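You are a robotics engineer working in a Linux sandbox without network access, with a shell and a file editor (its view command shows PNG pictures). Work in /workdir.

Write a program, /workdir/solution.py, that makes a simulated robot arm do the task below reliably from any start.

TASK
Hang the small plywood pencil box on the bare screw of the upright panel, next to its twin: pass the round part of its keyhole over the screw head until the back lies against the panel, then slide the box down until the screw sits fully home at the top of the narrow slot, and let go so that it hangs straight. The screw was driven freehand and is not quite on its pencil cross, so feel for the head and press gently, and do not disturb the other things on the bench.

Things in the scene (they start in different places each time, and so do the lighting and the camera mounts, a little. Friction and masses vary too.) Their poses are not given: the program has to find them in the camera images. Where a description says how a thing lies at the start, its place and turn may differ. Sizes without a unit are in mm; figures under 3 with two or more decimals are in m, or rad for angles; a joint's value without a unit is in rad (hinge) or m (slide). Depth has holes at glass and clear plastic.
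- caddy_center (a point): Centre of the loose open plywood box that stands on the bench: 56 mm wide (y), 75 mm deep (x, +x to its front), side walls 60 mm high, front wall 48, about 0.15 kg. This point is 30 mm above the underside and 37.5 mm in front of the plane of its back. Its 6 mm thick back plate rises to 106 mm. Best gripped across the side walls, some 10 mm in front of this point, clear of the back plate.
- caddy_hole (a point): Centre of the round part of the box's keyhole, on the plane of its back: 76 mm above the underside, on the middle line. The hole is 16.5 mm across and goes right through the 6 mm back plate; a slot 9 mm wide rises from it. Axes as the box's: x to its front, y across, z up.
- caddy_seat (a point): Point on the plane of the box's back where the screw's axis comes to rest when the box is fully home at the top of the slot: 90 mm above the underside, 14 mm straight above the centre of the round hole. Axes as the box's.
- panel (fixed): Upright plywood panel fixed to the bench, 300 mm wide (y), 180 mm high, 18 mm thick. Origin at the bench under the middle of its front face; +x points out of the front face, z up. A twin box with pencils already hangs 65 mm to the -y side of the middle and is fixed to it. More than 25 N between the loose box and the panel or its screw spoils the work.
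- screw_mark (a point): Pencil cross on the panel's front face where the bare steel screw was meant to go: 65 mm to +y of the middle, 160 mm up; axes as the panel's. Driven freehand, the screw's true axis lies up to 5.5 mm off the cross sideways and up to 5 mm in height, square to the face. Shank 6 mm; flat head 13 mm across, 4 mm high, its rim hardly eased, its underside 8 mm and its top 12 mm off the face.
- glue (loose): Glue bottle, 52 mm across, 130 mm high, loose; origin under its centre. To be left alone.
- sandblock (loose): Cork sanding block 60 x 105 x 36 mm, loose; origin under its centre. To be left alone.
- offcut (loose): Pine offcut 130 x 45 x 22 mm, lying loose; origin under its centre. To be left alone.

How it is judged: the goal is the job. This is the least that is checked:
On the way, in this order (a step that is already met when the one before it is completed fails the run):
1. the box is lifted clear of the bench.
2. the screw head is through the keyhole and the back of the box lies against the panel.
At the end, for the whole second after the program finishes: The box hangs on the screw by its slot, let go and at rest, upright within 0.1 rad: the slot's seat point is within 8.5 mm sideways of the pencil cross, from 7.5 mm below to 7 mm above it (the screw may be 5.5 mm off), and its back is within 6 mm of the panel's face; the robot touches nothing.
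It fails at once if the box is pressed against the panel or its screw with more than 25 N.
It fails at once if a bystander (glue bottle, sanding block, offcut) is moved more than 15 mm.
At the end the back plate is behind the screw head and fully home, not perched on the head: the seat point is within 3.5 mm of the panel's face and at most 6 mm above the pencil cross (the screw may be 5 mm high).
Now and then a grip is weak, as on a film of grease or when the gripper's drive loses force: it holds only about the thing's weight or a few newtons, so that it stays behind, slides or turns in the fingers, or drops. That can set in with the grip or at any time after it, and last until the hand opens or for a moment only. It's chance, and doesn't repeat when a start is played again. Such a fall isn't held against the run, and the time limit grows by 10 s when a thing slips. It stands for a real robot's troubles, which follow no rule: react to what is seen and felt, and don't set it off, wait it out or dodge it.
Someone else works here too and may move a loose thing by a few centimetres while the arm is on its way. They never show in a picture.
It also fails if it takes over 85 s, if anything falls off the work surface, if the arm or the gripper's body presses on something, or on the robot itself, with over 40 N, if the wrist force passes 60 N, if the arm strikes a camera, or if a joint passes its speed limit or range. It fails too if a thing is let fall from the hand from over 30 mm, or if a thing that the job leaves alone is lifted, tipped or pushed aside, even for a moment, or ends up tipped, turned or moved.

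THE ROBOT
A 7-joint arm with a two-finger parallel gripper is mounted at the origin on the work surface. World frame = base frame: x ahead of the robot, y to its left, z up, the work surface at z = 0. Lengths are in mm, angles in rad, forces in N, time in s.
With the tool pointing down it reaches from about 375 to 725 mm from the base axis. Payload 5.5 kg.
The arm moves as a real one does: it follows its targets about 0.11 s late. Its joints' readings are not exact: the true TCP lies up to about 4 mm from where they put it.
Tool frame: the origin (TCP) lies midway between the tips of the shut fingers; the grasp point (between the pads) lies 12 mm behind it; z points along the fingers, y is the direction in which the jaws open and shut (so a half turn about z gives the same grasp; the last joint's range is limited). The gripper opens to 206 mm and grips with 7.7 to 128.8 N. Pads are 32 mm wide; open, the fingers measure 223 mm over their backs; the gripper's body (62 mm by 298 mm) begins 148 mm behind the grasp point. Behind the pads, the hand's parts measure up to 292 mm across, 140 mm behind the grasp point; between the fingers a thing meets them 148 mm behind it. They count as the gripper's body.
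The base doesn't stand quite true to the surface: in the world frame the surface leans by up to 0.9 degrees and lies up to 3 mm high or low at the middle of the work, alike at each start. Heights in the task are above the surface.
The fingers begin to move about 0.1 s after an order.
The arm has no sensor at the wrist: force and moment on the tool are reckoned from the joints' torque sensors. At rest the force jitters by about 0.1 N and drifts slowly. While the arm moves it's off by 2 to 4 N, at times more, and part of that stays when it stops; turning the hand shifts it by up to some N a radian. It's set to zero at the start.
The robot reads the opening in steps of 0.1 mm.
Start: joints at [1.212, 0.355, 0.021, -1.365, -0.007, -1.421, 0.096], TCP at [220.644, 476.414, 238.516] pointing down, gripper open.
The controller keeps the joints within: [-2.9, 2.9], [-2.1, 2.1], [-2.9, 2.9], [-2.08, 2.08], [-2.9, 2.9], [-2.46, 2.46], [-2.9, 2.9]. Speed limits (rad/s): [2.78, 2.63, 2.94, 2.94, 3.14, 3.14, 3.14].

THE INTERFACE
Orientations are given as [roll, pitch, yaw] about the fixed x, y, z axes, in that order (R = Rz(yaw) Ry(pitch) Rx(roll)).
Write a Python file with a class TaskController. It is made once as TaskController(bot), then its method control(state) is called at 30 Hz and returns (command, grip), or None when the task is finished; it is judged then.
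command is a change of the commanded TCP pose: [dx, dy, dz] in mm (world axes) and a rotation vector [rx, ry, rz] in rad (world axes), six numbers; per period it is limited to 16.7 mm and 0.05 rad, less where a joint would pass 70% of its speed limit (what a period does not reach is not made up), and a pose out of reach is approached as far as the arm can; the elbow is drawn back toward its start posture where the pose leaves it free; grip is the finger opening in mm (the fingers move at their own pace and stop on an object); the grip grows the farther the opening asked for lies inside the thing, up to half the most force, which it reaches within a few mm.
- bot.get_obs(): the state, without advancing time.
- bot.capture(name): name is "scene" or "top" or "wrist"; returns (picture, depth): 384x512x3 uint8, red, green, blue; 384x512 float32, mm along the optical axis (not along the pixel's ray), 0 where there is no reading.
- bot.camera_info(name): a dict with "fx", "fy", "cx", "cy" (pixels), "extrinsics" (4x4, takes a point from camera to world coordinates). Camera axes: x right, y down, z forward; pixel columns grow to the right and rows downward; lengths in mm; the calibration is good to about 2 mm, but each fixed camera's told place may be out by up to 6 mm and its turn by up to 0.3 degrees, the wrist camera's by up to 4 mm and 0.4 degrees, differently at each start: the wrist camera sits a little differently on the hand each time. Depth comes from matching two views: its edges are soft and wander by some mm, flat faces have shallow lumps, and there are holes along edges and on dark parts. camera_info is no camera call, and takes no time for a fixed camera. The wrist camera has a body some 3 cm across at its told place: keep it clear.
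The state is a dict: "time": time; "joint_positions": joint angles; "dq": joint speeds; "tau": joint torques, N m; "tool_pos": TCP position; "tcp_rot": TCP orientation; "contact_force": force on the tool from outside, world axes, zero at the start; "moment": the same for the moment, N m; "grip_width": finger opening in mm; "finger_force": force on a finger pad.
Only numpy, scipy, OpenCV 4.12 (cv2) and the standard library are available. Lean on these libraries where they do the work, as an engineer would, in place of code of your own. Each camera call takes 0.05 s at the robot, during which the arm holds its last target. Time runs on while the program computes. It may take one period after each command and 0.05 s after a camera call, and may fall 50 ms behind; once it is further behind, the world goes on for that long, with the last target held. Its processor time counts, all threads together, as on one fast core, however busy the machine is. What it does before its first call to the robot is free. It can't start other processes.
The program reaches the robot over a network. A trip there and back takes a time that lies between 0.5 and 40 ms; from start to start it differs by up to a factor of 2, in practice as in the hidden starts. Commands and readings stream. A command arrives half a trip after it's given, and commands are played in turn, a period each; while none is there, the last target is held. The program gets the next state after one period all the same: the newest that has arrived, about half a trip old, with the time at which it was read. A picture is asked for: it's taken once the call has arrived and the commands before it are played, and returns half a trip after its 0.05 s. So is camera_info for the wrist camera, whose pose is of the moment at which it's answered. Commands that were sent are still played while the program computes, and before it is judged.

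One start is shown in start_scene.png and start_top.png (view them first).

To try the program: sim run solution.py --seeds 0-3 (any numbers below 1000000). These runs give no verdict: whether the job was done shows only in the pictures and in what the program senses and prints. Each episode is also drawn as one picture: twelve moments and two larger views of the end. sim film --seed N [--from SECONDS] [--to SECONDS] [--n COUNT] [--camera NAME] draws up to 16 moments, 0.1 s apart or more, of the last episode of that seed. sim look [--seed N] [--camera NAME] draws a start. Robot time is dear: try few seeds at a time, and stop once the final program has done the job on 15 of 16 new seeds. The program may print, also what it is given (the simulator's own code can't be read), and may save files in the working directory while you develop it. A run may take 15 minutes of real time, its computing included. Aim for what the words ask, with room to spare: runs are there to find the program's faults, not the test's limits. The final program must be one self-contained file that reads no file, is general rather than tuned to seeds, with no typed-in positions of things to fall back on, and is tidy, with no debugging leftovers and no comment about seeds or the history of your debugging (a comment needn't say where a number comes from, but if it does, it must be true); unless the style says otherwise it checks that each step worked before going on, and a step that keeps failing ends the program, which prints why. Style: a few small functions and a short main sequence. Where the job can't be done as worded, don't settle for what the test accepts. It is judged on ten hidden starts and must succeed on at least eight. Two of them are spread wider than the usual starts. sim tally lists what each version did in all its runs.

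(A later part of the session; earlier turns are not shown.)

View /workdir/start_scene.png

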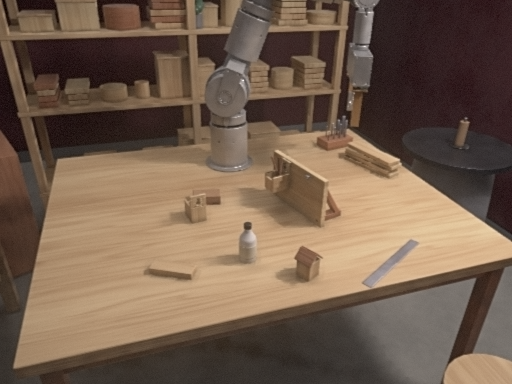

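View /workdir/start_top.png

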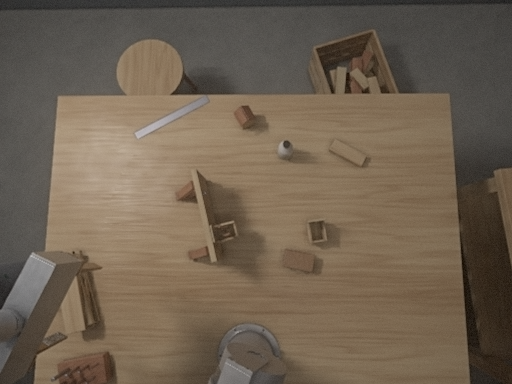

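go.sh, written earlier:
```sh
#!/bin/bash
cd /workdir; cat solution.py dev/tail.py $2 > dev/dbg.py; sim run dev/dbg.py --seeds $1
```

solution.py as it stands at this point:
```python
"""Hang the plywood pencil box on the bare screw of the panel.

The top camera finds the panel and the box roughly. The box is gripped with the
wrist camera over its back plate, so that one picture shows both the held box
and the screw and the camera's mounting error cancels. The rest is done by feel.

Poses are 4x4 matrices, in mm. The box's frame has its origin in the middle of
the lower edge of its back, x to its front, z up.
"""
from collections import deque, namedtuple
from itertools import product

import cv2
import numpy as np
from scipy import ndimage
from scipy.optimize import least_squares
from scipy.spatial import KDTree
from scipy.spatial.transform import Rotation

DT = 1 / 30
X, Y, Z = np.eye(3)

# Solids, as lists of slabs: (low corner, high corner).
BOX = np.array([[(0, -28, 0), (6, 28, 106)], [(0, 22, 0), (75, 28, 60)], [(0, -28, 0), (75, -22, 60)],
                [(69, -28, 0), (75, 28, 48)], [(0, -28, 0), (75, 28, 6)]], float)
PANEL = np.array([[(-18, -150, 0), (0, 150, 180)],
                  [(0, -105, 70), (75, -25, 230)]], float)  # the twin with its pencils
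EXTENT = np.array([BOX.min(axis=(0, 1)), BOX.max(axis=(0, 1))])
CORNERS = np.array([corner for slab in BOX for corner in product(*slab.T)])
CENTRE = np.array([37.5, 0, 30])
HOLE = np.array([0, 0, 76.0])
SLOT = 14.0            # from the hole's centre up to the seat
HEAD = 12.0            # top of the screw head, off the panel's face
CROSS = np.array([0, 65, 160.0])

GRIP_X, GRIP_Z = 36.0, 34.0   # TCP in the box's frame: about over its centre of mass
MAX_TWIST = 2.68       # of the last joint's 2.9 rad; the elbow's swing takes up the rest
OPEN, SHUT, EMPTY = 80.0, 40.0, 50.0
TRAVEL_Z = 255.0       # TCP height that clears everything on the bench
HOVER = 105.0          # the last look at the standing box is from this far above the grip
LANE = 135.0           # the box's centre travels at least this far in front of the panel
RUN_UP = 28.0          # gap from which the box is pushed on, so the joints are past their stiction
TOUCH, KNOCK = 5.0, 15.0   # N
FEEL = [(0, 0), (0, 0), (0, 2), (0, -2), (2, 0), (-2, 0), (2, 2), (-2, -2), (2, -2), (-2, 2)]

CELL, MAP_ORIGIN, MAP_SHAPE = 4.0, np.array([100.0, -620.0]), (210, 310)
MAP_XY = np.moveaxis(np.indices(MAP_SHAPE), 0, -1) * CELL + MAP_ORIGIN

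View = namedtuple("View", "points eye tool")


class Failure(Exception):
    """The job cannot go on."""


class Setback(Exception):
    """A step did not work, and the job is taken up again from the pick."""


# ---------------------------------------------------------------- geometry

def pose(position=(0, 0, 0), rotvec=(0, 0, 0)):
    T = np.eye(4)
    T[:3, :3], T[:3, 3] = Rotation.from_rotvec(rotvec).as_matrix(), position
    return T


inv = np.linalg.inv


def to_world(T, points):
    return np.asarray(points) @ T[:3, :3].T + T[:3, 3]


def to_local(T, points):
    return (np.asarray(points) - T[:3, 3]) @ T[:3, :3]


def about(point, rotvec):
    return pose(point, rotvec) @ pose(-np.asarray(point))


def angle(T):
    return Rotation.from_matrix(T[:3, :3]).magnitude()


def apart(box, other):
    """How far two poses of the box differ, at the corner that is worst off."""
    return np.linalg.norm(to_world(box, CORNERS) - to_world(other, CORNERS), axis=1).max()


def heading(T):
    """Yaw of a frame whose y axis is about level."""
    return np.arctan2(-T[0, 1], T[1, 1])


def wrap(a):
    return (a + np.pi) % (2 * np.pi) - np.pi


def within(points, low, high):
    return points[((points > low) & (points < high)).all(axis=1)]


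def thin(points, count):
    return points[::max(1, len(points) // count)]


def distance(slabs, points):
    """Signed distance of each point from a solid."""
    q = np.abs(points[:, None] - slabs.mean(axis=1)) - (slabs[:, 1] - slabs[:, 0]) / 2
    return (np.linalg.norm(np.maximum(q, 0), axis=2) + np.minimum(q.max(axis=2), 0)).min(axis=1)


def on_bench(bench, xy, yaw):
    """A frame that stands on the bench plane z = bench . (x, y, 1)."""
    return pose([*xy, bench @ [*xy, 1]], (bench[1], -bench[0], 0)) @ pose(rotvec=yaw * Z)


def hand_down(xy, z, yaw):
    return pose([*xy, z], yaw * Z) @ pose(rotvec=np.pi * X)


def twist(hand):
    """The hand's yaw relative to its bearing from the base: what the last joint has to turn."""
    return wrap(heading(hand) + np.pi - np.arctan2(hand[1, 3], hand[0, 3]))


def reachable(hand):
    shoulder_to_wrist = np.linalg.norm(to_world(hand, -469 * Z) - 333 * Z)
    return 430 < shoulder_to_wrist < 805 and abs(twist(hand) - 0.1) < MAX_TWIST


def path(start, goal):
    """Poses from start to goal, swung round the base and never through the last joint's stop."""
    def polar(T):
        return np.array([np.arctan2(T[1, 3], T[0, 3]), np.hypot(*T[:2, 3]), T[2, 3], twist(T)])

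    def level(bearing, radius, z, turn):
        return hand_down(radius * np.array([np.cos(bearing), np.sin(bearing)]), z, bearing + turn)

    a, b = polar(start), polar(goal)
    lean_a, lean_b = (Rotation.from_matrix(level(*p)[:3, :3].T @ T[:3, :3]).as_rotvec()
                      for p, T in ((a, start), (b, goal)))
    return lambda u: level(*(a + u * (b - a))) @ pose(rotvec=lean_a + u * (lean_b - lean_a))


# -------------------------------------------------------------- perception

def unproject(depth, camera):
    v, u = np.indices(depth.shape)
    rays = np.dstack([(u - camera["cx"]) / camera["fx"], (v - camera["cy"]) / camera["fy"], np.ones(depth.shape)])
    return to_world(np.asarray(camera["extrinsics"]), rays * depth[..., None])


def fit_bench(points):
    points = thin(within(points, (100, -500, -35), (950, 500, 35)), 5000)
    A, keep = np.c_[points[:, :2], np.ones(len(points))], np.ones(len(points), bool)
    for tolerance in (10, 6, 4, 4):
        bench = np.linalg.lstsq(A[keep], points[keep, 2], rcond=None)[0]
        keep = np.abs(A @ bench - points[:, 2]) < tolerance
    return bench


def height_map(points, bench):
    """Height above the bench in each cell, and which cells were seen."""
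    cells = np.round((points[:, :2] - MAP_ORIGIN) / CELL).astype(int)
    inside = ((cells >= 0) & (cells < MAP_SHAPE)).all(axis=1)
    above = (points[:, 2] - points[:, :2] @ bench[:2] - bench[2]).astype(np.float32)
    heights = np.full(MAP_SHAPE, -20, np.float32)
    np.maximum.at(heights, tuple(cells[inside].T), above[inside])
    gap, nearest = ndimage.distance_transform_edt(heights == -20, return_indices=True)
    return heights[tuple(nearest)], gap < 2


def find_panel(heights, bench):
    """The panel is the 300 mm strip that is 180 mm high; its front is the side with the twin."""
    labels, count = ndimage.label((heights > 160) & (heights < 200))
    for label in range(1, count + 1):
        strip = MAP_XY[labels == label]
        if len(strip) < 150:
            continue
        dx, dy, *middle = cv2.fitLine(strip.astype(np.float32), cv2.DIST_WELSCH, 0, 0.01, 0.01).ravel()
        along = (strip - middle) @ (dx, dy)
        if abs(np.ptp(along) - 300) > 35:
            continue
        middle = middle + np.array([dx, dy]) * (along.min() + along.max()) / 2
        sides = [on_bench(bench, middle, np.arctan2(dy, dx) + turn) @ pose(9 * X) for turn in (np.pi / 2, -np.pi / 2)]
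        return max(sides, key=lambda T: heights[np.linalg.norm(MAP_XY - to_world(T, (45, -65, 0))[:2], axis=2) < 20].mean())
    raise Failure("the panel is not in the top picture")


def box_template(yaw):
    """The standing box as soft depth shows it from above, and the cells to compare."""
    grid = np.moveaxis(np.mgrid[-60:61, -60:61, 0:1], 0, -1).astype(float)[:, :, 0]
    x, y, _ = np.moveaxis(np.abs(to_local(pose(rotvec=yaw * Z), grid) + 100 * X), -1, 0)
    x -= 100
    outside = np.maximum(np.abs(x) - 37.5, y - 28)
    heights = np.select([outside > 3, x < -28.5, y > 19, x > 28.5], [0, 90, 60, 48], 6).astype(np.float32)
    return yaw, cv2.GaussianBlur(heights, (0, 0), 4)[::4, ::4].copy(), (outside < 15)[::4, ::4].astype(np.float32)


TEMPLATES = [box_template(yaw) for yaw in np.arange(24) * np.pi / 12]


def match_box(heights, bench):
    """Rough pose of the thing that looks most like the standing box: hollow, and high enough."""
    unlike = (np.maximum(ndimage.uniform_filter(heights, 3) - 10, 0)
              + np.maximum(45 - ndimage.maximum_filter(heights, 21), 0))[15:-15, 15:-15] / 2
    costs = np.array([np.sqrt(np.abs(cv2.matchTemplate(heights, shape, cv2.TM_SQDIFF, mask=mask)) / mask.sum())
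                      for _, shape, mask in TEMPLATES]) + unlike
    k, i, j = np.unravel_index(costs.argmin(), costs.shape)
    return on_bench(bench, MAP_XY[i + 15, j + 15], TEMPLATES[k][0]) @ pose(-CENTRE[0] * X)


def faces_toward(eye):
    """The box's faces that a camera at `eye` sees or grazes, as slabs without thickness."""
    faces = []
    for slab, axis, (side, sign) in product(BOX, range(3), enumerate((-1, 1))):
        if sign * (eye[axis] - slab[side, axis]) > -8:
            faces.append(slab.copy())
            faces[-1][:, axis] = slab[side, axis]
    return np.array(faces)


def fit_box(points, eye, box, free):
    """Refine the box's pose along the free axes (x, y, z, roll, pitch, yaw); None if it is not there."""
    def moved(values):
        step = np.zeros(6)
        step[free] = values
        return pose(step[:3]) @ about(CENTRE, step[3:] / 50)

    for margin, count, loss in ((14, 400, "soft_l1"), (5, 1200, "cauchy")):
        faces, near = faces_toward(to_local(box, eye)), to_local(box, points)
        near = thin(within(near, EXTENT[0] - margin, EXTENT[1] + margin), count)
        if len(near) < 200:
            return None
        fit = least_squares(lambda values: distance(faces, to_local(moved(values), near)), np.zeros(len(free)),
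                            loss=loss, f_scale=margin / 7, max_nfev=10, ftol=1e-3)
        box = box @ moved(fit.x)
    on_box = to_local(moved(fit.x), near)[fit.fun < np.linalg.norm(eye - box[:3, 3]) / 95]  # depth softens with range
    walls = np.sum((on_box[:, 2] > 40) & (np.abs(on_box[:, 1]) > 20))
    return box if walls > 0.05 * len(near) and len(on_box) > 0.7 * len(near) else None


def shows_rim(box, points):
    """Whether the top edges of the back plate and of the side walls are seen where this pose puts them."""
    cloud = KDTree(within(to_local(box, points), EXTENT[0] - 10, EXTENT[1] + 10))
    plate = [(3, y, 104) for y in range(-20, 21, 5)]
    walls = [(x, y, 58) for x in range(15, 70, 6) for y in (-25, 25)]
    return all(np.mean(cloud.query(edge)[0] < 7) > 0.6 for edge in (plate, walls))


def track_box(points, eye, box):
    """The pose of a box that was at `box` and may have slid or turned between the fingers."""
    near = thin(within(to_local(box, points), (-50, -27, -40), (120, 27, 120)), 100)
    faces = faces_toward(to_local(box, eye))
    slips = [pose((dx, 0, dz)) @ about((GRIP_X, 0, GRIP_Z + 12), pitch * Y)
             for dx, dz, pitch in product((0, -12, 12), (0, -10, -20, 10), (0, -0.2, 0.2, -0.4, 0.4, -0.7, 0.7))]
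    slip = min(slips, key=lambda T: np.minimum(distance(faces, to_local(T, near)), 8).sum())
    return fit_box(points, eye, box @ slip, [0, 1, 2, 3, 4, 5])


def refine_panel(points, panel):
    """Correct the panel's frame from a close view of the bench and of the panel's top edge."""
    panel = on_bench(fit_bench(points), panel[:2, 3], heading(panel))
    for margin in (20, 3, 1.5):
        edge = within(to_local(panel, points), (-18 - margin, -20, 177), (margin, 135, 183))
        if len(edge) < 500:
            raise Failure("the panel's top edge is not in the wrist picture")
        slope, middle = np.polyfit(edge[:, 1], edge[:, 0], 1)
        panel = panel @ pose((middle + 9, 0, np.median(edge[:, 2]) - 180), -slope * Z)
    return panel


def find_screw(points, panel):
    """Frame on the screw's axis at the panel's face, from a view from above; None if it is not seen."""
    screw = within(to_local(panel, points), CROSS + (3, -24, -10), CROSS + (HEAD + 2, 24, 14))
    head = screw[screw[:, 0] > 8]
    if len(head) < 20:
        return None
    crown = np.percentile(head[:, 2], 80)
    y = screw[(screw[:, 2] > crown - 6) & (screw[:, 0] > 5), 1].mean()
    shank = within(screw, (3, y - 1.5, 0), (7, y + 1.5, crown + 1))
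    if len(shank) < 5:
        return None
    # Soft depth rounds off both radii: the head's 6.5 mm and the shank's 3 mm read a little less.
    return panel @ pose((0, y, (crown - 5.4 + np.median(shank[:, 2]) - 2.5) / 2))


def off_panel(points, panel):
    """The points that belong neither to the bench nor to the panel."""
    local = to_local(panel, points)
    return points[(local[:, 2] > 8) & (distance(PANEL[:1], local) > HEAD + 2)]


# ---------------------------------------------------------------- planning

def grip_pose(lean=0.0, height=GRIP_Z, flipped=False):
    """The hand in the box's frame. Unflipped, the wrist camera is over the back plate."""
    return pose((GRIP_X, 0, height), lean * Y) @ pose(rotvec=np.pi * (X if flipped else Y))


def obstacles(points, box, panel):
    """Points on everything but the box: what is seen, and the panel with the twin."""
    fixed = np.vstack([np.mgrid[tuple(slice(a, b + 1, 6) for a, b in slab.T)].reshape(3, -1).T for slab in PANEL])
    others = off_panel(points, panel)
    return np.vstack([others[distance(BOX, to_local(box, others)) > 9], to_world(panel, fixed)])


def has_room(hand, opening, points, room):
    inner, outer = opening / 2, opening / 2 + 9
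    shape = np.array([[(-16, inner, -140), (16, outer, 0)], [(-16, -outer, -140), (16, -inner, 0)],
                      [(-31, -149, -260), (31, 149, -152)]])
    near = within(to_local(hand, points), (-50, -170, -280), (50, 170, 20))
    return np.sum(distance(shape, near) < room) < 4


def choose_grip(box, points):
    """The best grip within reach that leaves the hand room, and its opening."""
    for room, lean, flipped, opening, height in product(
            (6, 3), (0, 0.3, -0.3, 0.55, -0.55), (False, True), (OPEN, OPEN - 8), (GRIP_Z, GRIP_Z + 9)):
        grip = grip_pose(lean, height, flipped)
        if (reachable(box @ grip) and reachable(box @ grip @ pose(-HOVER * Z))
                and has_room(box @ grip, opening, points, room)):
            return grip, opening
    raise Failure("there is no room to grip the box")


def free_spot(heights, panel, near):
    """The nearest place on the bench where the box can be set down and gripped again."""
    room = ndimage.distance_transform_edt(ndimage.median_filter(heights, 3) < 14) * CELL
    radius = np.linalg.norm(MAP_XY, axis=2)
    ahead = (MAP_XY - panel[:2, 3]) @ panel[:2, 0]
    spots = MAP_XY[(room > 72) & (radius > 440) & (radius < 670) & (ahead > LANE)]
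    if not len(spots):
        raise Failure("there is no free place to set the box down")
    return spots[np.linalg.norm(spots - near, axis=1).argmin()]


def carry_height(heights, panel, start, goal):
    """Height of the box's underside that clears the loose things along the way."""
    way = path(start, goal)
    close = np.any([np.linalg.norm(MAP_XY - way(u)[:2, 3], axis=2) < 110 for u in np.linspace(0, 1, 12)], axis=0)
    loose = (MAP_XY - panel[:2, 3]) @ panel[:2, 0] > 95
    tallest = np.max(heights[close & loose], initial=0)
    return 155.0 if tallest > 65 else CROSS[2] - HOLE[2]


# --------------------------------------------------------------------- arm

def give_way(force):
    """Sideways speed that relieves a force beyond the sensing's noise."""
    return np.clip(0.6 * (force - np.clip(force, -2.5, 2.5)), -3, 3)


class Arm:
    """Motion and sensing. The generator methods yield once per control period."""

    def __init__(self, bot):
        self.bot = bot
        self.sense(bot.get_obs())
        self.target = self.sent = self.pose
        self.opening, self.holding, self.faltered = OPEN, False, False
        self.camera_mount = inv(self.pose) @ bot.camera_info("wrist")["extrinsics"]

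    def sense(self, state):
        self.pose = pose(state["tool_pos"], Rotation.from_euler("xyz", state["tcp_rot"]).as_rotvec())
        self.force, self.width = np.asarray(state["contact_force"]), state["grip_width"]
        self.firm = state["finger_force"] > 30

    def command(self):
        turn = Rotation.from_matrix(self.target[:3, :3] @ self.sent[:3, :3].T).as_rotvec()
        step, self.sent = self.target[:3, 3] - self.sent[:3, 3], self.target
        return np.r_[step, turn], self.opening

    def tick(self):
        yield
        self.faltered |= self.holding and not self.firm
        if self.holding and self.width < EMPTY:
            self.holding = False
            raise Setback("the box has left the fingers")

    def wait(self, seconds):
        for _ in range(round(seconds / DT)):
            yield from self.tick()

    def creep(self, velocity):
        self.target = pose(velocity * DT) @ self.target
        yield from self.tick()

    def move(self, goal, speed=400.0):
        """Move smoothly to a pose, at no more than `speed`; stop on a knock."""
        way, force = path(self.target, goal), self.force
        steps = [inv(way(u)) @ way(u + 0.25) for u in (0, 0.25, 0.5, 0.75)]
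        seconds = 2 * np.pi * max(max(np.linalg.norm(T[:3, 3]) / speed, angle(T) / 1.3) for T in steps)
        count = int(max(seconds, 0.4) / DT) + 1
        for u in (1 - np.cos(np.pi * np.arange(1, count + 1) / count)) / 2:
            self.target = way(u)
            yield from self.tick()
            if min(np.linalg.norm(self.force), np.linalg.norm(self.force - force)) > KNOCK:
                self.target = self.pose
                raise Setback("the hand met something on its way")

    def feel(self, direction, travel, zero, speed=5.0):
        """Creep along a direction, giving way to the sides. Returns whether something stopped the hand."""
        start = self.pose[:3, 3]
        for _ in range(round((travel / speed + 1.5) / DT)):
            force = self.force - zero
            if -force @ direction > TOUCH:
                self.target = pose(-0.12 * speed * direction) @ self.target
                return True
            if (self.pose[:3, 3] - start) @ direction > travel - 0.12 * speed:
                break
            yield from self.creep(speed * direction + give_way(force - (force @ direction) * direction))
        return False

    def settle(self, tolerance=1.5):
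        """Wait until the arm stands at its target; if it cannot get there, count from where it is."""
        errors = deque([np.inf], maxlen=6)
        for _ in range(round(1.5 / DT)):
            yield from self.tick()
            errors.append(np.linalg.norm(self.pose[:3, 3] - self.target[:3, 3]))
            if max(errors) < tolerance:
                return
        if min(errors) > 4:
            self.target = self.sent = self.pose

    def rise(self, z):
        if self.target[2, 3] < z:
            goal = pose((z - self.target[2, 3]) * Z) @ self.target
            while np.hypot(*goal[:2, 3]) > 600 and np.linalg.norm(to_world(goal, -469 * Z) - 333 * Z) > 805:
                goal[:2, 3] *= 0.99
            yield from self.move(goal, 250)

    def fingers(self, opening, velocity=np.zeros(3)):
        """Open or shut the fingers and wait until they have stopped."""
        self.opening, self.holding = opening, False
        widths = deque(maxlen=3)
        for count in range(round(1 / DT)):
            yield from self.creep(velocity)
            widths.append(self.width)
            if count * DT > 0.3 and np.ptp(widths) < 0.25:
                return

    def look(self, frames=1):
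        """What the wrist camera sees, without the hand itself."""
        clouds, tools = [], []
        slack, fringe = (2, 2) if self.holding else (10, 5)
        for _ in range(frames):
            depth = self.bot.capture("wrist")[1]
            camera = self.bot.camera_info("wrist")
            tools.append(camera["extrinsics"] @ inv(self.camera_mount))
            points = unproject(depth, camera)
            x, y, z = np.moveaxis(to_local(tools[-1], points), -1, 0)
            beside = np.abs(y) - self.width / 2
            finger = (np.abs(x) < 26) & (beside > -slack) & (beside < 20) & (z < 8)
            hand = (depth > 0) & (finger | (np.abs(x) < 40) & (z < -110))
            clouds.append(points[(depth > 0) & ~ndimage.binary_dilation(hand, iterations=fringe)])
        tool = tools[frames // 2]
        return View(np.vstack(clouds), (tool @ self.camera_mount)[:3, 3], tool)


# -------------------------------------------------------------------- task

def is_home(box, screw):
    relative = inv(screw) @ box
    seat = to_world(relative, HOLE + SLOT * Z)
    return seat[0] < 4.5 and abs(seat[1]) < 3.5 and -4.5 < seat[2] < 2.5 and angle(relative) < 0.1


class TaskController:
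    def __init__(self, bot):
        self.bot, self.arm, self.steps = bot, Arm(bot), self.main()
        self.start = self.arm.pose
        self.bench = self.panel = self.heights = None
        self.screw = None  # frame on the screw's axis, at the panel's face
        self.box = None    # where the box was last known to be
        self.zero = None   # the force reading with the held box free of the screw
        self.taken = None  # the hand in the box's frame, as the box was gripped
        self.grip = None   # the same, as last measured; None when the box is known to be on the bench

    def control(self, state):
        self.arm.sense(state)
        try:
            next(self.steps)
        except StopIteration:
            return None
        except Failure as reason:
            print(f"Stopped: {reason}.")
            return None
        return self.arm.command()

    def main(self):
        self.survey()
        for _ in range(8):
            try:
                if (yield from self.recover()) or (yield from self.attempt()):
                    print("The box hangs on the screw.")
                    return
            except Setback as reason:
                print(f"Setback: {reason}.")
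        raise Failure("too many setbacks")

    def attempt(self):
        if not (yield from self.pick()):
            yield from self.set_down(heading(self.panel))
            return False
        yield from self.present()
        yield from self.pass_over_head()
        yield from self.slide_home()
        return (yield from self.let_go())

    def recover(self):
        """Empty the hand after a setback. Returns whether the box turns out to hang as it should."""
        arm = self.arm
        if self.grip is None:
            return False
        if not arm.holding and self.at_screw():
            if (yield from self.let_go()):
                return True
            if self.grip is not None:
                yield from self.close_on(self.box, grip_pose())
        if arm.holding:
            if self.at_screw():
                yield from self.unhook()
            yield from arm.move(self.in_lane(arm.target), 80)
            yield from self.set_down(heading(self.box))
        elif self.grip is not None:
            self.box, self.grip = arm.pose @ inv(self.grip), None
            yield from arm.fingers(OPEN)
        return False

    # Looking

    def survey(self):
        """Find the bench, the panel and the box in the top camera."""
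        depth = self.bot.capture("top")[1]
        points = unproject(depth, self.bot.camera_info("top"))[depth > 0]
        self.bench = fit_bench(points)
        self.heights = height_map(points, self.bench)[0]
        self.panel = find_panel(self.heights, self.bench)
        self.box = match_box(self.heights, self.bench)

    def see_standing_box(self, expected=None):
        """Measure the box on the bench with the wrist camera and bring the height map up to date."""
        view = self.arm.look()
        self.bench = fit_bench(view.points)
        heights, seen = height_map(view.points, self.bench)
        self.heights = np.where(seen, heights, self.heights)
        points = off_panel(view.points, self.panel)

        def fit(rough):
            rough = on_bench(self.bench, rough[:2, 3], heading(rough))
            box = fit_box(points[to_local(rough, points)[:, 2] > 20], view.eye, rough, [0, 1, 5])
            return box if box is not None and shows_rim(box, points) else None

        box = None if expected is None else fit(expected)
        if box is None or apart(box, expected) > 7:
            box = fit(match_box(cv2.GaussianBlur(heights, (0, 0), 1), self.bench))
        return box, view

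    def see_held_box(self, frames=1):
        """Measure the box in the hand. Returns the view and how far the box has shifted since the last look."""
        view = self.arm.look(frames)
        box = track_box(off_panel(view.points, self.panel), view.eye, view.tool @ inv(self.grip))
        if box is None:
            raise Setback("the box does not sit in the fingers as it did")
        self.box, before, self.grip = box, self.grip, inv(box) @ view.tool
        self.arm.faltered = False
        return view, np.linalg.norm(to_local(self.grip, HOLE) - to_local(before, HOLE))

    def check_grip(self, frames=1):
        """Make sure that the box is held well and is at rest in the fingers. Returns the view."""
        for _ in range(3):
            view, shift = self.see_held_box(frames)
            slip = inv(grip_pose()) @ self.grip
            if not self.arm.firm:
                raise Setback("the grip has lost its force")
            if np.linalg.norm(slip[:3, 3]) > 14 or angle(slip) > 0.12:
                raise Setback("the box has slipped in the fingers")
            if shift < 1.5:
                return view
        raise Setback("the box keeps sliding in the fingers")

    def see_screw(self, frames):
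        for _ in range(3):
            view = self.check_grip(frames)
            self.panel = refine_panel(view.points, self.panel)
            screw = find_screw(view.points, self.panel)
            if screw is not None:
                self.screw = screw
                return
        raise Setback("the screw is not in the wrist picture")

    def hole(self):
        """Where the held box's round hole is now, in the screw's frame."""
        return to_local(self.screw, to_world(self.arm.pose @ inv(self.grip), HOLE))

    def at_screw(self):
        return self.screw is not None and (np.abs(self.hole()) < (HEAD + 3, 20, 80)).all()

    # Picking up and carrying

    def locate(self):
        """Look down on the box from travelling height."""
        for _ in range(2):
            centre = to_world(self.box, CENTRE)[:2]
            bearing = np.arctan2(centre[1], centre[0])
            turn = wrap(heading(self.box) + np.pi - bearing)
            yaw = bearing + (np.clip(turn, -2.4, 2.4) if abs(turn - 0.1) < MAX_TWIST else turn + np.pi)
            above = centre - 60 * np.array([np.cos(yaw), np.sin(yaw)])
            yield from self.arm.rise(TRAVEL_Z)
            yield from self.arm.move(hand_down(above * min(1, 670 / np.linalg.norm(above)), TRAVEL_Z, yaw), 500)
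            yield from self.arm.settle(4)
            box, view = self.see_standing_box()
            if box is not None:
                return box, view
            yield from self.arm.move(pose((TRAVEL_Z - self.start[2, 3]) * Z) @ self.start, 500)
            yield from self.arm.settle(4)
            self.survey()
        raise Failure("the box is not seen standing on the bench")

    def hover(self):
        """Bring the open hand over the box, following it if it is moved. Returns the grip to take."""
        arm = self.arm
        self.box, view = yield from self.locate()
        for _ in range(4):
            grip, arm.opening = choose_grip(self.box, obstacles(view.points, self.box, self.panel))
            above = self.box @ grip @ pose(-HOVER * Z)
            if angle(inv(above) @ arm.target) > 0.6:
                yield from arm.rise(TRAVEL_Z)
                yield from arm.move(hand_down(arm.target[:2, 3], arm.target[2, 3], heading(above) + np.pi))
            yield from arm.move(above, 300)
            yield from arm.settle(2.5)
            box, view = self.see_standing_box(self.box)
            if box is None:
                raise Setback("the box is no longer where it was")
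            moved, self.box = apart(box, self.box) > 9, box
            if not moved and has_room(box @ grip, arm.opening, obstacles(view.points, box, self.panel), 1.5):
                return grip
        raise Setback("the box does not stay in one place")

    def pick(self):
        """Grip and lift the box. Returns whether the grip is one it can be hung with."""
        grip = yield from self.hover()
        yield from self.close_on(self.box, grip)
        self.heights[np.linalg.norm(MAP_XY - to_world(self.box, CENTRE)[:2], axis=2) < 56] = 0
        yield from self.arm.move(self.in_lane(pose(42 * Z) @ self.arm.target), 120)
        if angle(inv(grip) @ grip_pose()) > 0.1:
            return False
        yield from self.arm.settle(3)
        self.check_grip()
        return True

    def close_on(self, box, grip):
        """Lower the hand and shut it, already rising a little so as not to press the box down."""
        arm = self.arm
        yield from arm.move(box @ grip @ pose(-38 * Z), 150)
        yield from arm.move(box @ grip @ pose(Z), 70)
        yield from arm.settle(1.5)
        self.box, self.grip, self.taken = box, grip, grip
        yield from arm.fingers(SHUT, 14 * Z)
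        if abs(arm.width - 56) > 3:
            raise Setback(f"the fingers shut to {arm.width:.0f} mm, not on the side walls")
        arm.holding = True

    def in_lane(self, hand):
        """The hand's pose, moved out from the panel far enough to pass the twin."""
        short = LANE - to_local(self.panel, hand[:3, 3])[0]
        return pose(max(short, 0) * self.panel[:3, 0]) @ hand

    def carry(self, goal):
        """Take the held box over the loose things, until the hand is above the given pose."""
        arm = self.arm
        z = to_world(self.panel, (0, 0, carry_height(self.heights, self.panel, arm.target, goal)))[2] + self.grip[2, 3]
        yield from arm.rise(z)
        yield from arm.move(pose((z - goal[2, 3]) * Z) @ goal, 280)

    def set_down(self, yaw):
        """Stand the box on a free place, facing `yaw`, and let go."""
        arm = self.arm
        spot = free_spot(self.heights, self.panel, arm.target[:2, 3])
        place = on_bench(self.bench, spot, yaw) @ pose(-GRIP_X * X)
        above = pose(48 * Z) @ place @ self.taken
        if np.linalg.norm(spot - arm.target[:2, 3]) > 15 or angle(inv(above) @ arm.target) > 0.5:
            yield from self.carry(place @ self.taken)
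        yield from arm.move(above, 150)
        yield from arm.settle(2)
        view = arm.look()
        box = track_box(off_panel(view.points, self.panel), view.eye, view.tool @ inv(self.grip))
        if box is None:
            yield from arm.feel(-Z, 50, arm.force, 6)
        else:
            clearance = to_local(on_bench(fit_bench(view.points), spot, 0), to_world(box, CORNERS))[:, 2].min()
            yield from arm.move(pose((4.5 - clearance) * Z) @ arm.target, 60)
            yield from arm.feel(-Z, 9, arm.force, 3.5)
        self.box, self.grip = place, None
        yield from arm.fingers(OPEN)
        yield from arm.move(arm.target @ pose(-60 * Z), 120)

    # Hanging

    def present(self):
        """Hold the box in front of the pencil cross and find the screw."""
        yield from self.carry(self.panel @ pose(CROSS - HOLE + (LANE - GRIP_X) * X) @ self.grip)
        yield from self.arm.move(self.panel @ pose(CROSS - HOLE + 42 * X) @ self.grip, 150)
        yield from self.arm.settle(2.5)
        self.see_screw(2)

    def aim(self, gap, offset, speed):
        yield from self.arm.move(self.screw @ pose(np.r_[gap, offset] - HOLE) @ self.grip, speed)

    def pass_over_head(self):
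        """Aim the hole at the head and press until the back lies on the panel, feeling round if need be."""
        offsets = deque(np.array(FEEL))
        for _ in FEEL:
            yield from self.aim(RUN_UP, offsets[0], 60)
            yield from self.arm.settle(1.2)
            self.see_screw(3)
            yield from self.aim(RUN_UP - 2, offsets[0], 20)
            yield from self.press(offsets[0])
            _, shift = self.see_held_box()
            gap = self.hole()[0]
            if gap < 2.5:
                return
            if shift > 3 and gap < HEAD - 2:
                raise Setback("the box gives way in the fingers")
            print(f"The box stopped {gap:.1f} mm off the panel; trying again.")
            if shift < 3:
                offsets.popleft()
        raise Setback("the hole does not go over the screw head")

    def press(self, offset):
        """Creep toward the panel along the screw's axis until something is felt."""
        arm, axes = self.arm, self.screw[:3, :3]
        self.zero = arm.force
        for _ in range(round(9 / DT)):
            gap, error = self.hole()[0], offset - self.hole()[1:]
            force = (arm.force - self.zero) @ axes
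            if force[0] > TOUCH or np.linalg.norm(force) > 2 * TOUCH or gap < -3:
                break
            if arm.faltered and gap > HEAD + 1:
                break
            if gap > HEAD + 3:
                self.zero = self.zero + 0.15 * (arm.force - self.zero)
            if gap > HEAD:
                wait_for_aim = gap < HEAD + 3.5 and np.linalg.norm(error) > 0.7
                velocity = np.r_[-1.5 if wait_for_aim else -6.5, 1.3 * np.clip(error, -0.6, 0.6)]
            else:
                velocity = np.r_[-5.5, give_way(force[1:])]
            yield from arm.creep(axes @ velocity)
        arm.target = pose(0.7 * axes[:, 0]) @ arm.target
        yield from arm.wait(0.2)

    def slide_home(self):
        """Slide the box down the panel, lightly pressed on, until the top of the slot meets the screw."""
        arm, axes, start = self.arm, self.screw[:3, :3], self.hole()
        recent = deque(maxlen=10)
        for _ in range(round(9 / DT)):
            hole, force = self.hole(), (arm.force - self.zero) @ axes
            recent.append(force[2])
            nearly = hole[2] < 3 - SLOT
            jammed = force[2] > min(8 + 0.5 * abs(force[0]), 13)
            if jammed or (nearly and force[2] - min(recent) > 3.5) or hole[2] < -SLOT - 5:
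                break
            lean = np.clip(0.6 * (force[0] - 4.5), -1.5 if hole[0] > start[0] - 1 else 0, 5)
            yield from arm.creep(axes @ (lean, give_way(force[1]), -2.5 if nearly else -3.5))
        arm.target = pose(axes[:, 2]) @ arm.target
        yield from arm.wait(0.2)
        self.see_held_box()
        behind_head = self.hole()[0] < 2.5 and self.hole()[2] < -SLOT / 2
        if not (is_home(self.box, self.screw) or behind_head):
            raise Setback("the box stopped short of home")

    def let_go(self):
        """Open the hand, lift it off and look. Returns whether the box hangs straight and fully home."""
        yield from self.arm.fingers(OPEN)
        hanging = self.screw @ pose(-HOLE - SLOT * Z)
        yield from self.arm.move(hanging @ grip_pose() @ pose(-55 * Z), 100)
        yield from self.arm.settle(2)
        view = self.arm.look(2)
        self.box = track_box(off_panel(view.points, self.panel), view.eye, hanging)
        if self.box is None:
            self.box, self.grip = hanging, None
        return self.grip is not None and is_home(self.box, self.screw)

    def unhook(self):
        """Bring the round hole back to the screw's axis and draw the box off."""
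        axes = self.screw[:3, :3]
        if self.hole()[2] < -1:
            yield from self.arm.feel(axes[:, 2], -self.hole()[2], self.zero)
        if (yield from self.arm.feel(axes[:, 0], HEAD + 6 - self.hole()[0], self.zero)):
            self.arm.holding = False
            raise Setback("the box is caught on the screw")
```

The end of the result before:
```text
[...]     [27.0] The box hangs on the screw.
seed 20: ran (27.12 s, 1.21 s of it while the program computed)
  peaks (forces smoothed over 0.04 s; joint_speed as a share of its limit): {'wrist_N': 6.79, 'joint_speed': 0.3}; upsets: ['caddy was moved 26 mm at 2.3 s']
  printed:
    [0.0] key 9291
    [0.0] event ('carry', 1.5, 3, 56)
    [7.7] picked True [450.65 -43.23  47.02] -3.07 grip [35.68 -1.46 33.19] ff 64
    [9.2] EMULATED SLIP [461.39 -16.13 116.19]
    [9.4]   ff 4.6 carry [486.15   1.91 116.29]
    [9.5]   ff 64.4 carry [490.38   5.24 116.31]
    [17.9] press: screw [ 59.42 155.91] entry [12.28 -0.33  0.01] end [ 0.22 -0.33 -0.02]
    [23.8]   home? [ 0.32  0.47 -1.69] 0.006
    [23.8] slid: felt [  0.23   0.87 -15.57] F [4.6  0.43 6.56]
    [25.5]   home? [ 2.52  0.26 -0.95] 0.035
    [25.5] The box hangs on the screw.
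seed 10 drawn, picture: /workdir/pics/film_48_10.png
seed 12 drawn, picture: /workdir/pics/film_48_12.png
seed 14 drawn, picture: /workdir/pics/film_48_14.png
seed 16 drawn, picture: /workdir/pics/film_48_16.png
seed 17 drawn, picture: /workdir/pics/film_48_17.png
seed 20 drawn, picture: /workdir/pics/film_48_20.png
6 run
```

```bash
cd /workdir; python3 -c "
import cv2,numpy as np
cv2.imwrite('m.png',np.vstack([cv2.imread(f'pics/film_48_{s}.png')[675:] for s in (10,12,14)]))"
```

View /workdir/m.png

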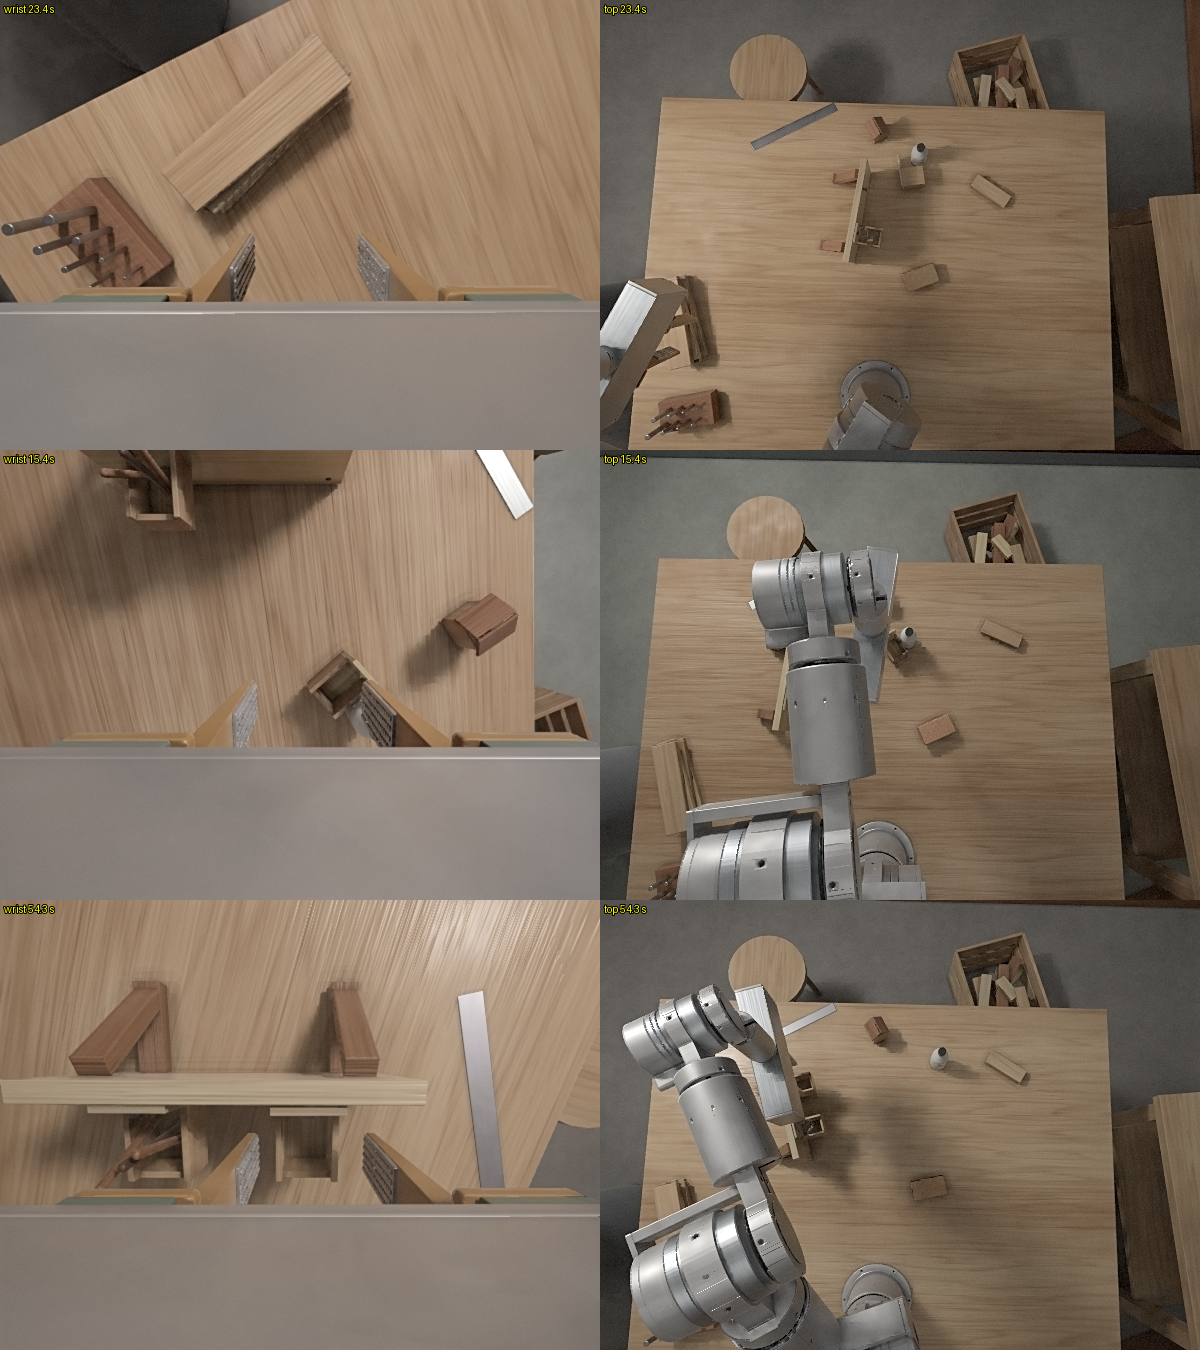

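```bash
cd /workdir; python3 - <<'E'
s=open('solution.py').read()
def rep(a,b):
    global s
    assert s.count(a)==1,(a,s.count(a)); s=s.replace(a,b)
rep('''def grip_pose(lean=0.0, height=GRIP_Z, flipped=False):''','''def grip_pose(lean=0.0, along=GRIP_X, height=GRIP_Z, flipped=False):''')
rep("pose((GRIP_X, 0, height), lean * Y)","pose((along, 0, height), lean * Y)")
rep('''    for room, lean, flipped, opening, height in product(
            (6, 3), (0, 0.3, -0.3, 0.55, -0.55), (False, True), (OPEN, OPEN - 8), (GRIP_Z, GRIP_Z + 9)):
        grip = grip_pose(lean, height, flipped)
''','''    for room, lean, along, flipped, opening, height in product(
            (6, 3), (0, 0.3, -0.3, 0.55, -0.55), (GRIP_X, 62, 14), (False, True), (OPEN, OPEN - 8), (GRIP_Z, GRIP_Z + 9)):
        grip = grip_pose(lean, along, height, flipped)
''')
rep("    return np.vstack([others[distance(BOX, to_local(box, others)) > 9], to_world(panel, fixed)])",
"    others = within(to_local(box, others), (-200, -180, 25), (280, 180, 300))\n    return np.vstack([to_world(box, others[distance(BOX, others) > 9]), to_world(panel, fixed)])")
rep("if angle(inv(grip) @ grip_pose()) > 0.1:","if not suits_hanging(grip):")
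rep('''            slip = inv(grip_pose()) @ self.grip
''','')
rep("if np.linalg.norm(slip[:3, 3]) > 14 or angle(slip) > 0.12:","if not suits_hanging(self.grip):")
rep("def obstacles(",'''def suits_hanging(grip):
    off = inv(grip_pose()) @ grip
    return np.linalg.norm(off[:3, 3]) < 14 and angle(off) < 0.12


def obstacles(''')
rep('''axis=2) < 110 for u''','''axis=2) < 85 for u''')
rep('''    tallest = np.max(heights[close & loose], initial=0)
    return 155.0 if tallest > 65 else CROSS[2] - HOLE[2]''','''    return 150.0 if np.sum(heights[close & loose] > 52) > 3 else 54.0''')
rep('''that clears the loose things along the way."""''','''that clears the sanding block, or the bottle if that is near the way."""''')
rep("@ goal, 280)","@ goal, 190)")
rep('''        yield from self.arm.move(self.panel @ pose(CROSS - HOLE + 42 * X) @ self.grip, 150)
''','''        goal = self.panel @ pose(CROSS - HOLE + 42 * X) @ self.grip
        if self.arm.target[2, 3] > goal[2, 3]:
            yield from self.arm.move(pose((self.arm.target[2, 3] - goal[2, 3]) * Z) @ goal, 150)
        yield from self.arm.move(goal, 130)
''')
rep('''        if box is None:
            raise Setback("the box does not sit''','''        if box is None or not np.array_equal(np.clip(tcp := to_local(box, view.tool[:3, 3]), (0, -9, 0), (80, 9, 62)), tcp):
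            raise Setback("the box does not sit''')
rep("not np.array_equal(np.clip(tcp := to_local(box, view.tool[:3, 3]), (0, -9, 0), (80, 9, 62)), tcp)","not inside(to_local(box, view.tool[:3, 3]), (0, -9, 0), (80, 9, 62))")
rep('''def within(points, low, high):
    return points[((points > low) & (points < high)).all(axis=1)]''','''def inside(points, low, high):
    return ((points > low) & (points < high)).all(axis=-1)


def within(points, low, high):
    return points[inside(points, low, high)]''')
rep('''    inside = ((cells >= 0) & (cells < MAP_SHAPE)).all(axis=1)
''','''    mapped = inside(cells, -1, MAP_SHAPE) & (points[:, 2] < TRAVEL_Z - 20)
''')
rep("tuple(cells[inside].T), above[inside]","tuple(cells[mapped].T), above[mapped]")
rep("        if self.box is None:\n            self.box, self.grip = hanging, None","        if self.box is None or apart(self.box, hanging) > 28:\n            self.box, self.grip = hanging, None")
rep('''        turn = Rotation.from_matrix(self.target[:3, :3] @ self.sent[:3, :3].T).as_rotvec()
        step, self.sent = self.target[:3, 3] - self.sent[:3, 3], self.target
        return np.r_[step, turn], self.opening
''','''        """The step toward the target, kept within what one period allows."""
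        turn = Rotation.from_matrix(self.target[:3, :3] @ self.sent[:3, :3].T).as_rotvec()
        step = self.target[:3, 3] - self.sent[:3, 3]
        share = 1 / max(1, np.linalg.norm(step) / 16.6, np.linalg.norm(turn) / 0.049)
        self.sent = pose(share * step) @ about(self.sent[:3, 3], share * turn) @ self.sent
        return share * np.r_[step, turn], self.opening
''')
rep('''        seconds = 2 * np.pi * max(max(np.linalg.norm(T[:3, 3]) / speed, angle(T) / 1.3) for T in steps)
''','''        seconds = 2 * np.pi * max(max(np.linalg.norm(T[:3, 3]) / speed, angle(T) / 1.3,
                                      np.linalg.norm(to_world(T, WRIST) - WRIST) / 480) for T in steps)
''')
rep("speed=400.0","speed=480.0"); s=s.replace("TRAVEL_Z, yaw), 500)","TRAVEL_Z, yaw))").replace("@ self.start, 500)","@ self.start)")
rep('''def reachable(hand):
    shoulder_to_wrist = np.linalg.norm(to_world(hand, -469 * Z) - 333 * Z)
    return 430 < shoulder_to_wrist < 805 and''','''def stretch(hand):
    return np.linalg.norm(to_world(hand, WRIST) - SHOULDER)


def reachable(hand):
    return MIN_STRETCH < stretch(hand) < MAX_STRETCH and''')
rep("while np.hypot(*goal[:2, 3]) > 600 and np.linalg.norm(to_world(goal, -469 * Z) - 333 * Z) > 805:","while stretch(goal) > MAX_STRETCH:")
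rep("MAX_TWIST = 2.68 ","SHOULDER, WRIST = 333 * Z, -469 * Z   # in the world, and in the tool's frame\nMIN_STRETCH, MAX_STRETCH = 430, 805   # from shoulder to wrist\nMAX_TWIST = 2.68 ")
rep("if min(errors) > 4:","if min(errors) > 2.5:")
rep("for margin in (20, 3, 1.5):","for margin, depth in ((20, 5), (3, 3), (1.5, 3)):")
rep("(-18 - margin, -20, 177), (margin, 135, 183)","(-18 - margin, -20, 180 - depth), (margin, 135, 180 + depth)")
rep("CROSS + (3, -24, -10), CROSS + (HEAD + 2, 24, 14)","CROSS + (3, -34, -10), CROSS + (HEAD + 2, 34, 14)")
open('solution.py','w').write(s)
E
cat > dev/d2.py <<'E'

_T3=TaskController
_ih=is_home; _fs=find_screw; MODE=['']; CNT=[0]
def is_home(b,s):
    r=_ih(b,s); CNT[0]+=1
    return False if MODE[0]=='rehang' and CNT[0] in (2,3) else r
def find_screw(p,pn):
    r=_fs(p,pn)
    return r@pose((0,-2.2,-2.4)) if MODE[0]=='aim' and r is not None else r
class TaskController(_T3):
    def __init__(s,b):
        _T3.__init__(s,b); MODE[0]=MODES.get(s.key,''); CNT[0]=0; s.once=False; print('mode',MODE[0])
    def slide_home(s):
        if MODE[0]=='unhook' and not s.once: s.once=True; raise Setback('test')
        yield from _T3.slide_home(s)
E
cat dev/drop.py dev/d2.py > dev/d1.py; cat >> dev/d1.py <<'E'
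EV={13757:('carry',1.6,6,57),96395:('carry',2.8,6,56.6),7998:('press',3.3,8,56.6),0:('x',0,0,0)}
MODES={83916:'rehang',11207:'aim',84328:'unhook'}
E
dev/go.sh 10-15 dev/d1.py | grep -v -e drawn -e key
```

```text
seed 10: ran (36.01 s, 1.73 s of it while the program computed)
  peaks (forces smoothed over 0.04 s; joint_speed as a share of its limit): {'wrist_N': 18.22, 'joint_speed': 0.45}
  printed:
    [0.0] mode 
    [0.0] event ('carry', 1.6, 6, 57)
    [8.5] picked True [ 465.11 -130.15   44.68] -0.9 grip [35.08  1.4  33.4 ] ff 64
    [10.1] EMULATED SLIP [ 571.73 -117.49   92.5 ]
    [10.3]   ff 2.3 carry [ 590.24 -105.57   92.47]
    [10.5] Setback: the box has left the fingers.
    [17.6] picked True [622.15 -73.42  43.94] -1.56 grip [35.05  1.52 33.33] ff 64
    [26.8] press: screw [ 56.78 156.82] entry [12.28  0.49 -0.6 ] end [ 0.24 -0.01 -0.18]
    [32.6]   home? [ 1.75  0.61 -1.64] 0.013
    [32.6] slid: felt [  0.99   0.14 -16.3 ] F [-1.01  1.62 10.12]
    [34.4]   home? [ 1.69 -0.45 -2.02] 0.02
    [34.4] The box hangs on the screw.
seed 11: ran (36.51 s, 1.48 s of it while the program computed)
  peaks (forces smoothed over 0.04 s; joint_speed as a share of its limit): {'wrist_N': 10.34, 'joint_speed': 0.27}
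  printed:
    [0.0] mode rehang
    [0.0] event ('x', 0, 0, 0)
    [8.3] picked True [ 427.21 -230.71   43.97] 2.01 grip [36.65 -2.95 33.14] ff 64
    [19.6] press: screw [ 67.58 164.23] entry [12.07 -0.03  0.01] end [-0.06 -0.07 -0.11]
    [25.5]   home? [ 0.29  1.35 -1.51] 0.008
    [25.5] slid: felt [ -0.02   1.2  -15.7 ] F [ 4.36 -2.09  5.  ]
    [27.3]   home? [ 2.29  0.96 -1.43] 0.03
    [28.5]   home? [ 2.5   1.18 -1.37] 0.031
    [33.5] Setback: the box is caught on the screw.
    [34.9]   home? [ 2.19 -0.86 -1.29] 0.056
    [34.9] The box hangs on the screw.
seed 12: ran (23.61 s, 1.49 s of it while the program computed)
  peaks (forces smoothed over 0.04 s; joint_speed as a share of its limit): {'wrist_N': 5.36, 'joint_speed': 0.31}
  printed:
    [0.0] mode 
    [0.0] event ('carry', 2.8, 6, 56.6)
    [9.1] picked True [ 634.87 -260.88   49.42] -1.75 grip [34.66 -0.49 33.63] ff 64
    [11.9] EMULATED SLIP [638.73 -93.13 179.58]
    [12.0]   ff 3.3 carry [635.83 -69.35 179.58]
    [12.3] Setback: the box has left the fingers.
    [22.0] Stopped: the box is not seen standing on the bench.
seed 13: ran (37.03 s, 2.04 s of it while the program computed)
  peaks (forces smoothed over 0.04 s; joint_speed as a share of its limit): {'wrist_N': 15.86, 'joint_speed': 0.29}; upsets: ['caddy was moved 32 mm at 3.0 s']
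  printed:
    [0.0] mode aim
    [0.0] event ('x', 0, 0, 0)
    [8.4]   shift 3.8 pick [33.83 -3.43 33.38] 0.01
    [8.4] picked True [ 563.82 -175.22   49.72] -2.05 grip [34.   -3.66 33.29] ff 64
    [17.5] press: screw [ 57.31 162.34] entry [12.17 -0.26  0.02] end [11.7  -0.32 -0.04]
    [17.5] The box stopped 11.8 mm off the panel; trying again.
    [22.0] press: screw [ 57.34 162.39] entry [12.28  0.6  -0.03] end [11.42 -0.22 -0.07]
    [22.0] The box stopped 11.7 mm off the panel; trying again.
    [28.7] press: screw [ 57.22 162.12] entry [12.28  0.51  1.9 ] end [ 0.05 -0.12  1.86]
    [33.7]   home? [2.25 2.17 1.26] 0.019
    [33.7] slid: felt [  2.39   1.34 -13.01] F [-7.9  -0.66  8.47]
    [35.4]   home? [1.54 1.24 1.44] 0.025
    [35.4] The box hangs on the screw.
seed 14: ran (31.33 s, 1.89 s of it while the program computed)
  peaks (forces smoothed over 0.04 s; joint_speed as a share of its limit): {'wrist_N': 4.63, 'joint_speed': 0.4}
  printed:
    [0.0] mode 
    [0.0] event ('press', 3.3, 8, 56.6)
    [8.1] picked True [ 677.66 -152.55   46.15] 2.69 grip [36.06 -1.86 33.42] ff 64
    [18.8] EMULATED SLIP [644.3  231.75 116.46]
    [18.9]   ff 0.5 press [643.87 232.34 116.47]
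    [19.2] Setback: the box has left the fingers.
    [29.8] Stopped: the box is not seen standing on the bench.
seed 15: ran (55.43 s, 2.15 s of it while the program computed)
  peaks (forces smoothed over 0.04 s; joint_speed as a share of its limit): {'wrist_N': 8.38, 'joint_speed': 0.27}
  printed:
    [0.0] mode unhook
    [0.0] event ('x', 0, 0, 0)
    [8.7]   shift 3.5 pick [38.29  2.34 32.01] 0.01
    [8.7] picked True [ 581.54 -334.17   46.89] 1.96 grip [38.32  2.45 31.95] ff 64
    [20.5] press: screw [ 61.72 156.75] entry [12.09  0.    0.01] end [ 0.12 -0.05 -0.1 ]
    [20.5] Setback: test.
    [31.3] set down [479.99 127.1    6.61]
    [37.9] picked True [475.22 130.1   48.22] -1.8 grip [36.    2.48 33.03] ff 64
    [46.6] press: screw [ 61.38 156.85] entry [12.14 -0.25 -0.06] end [ 0.27 -0.25 -0.16]
    [52.0]   home? [ 2.21 -0.18 -1.25] 0.013
    [52.0] slid: felt [  1.33   0.02 -15.76] F [-2.08  0.43  5.95]
    [53.8]   home? [ 2.39 -0.48 -1.48] 0.031
    [53.8] The box hangs on the screw.
6 run
```

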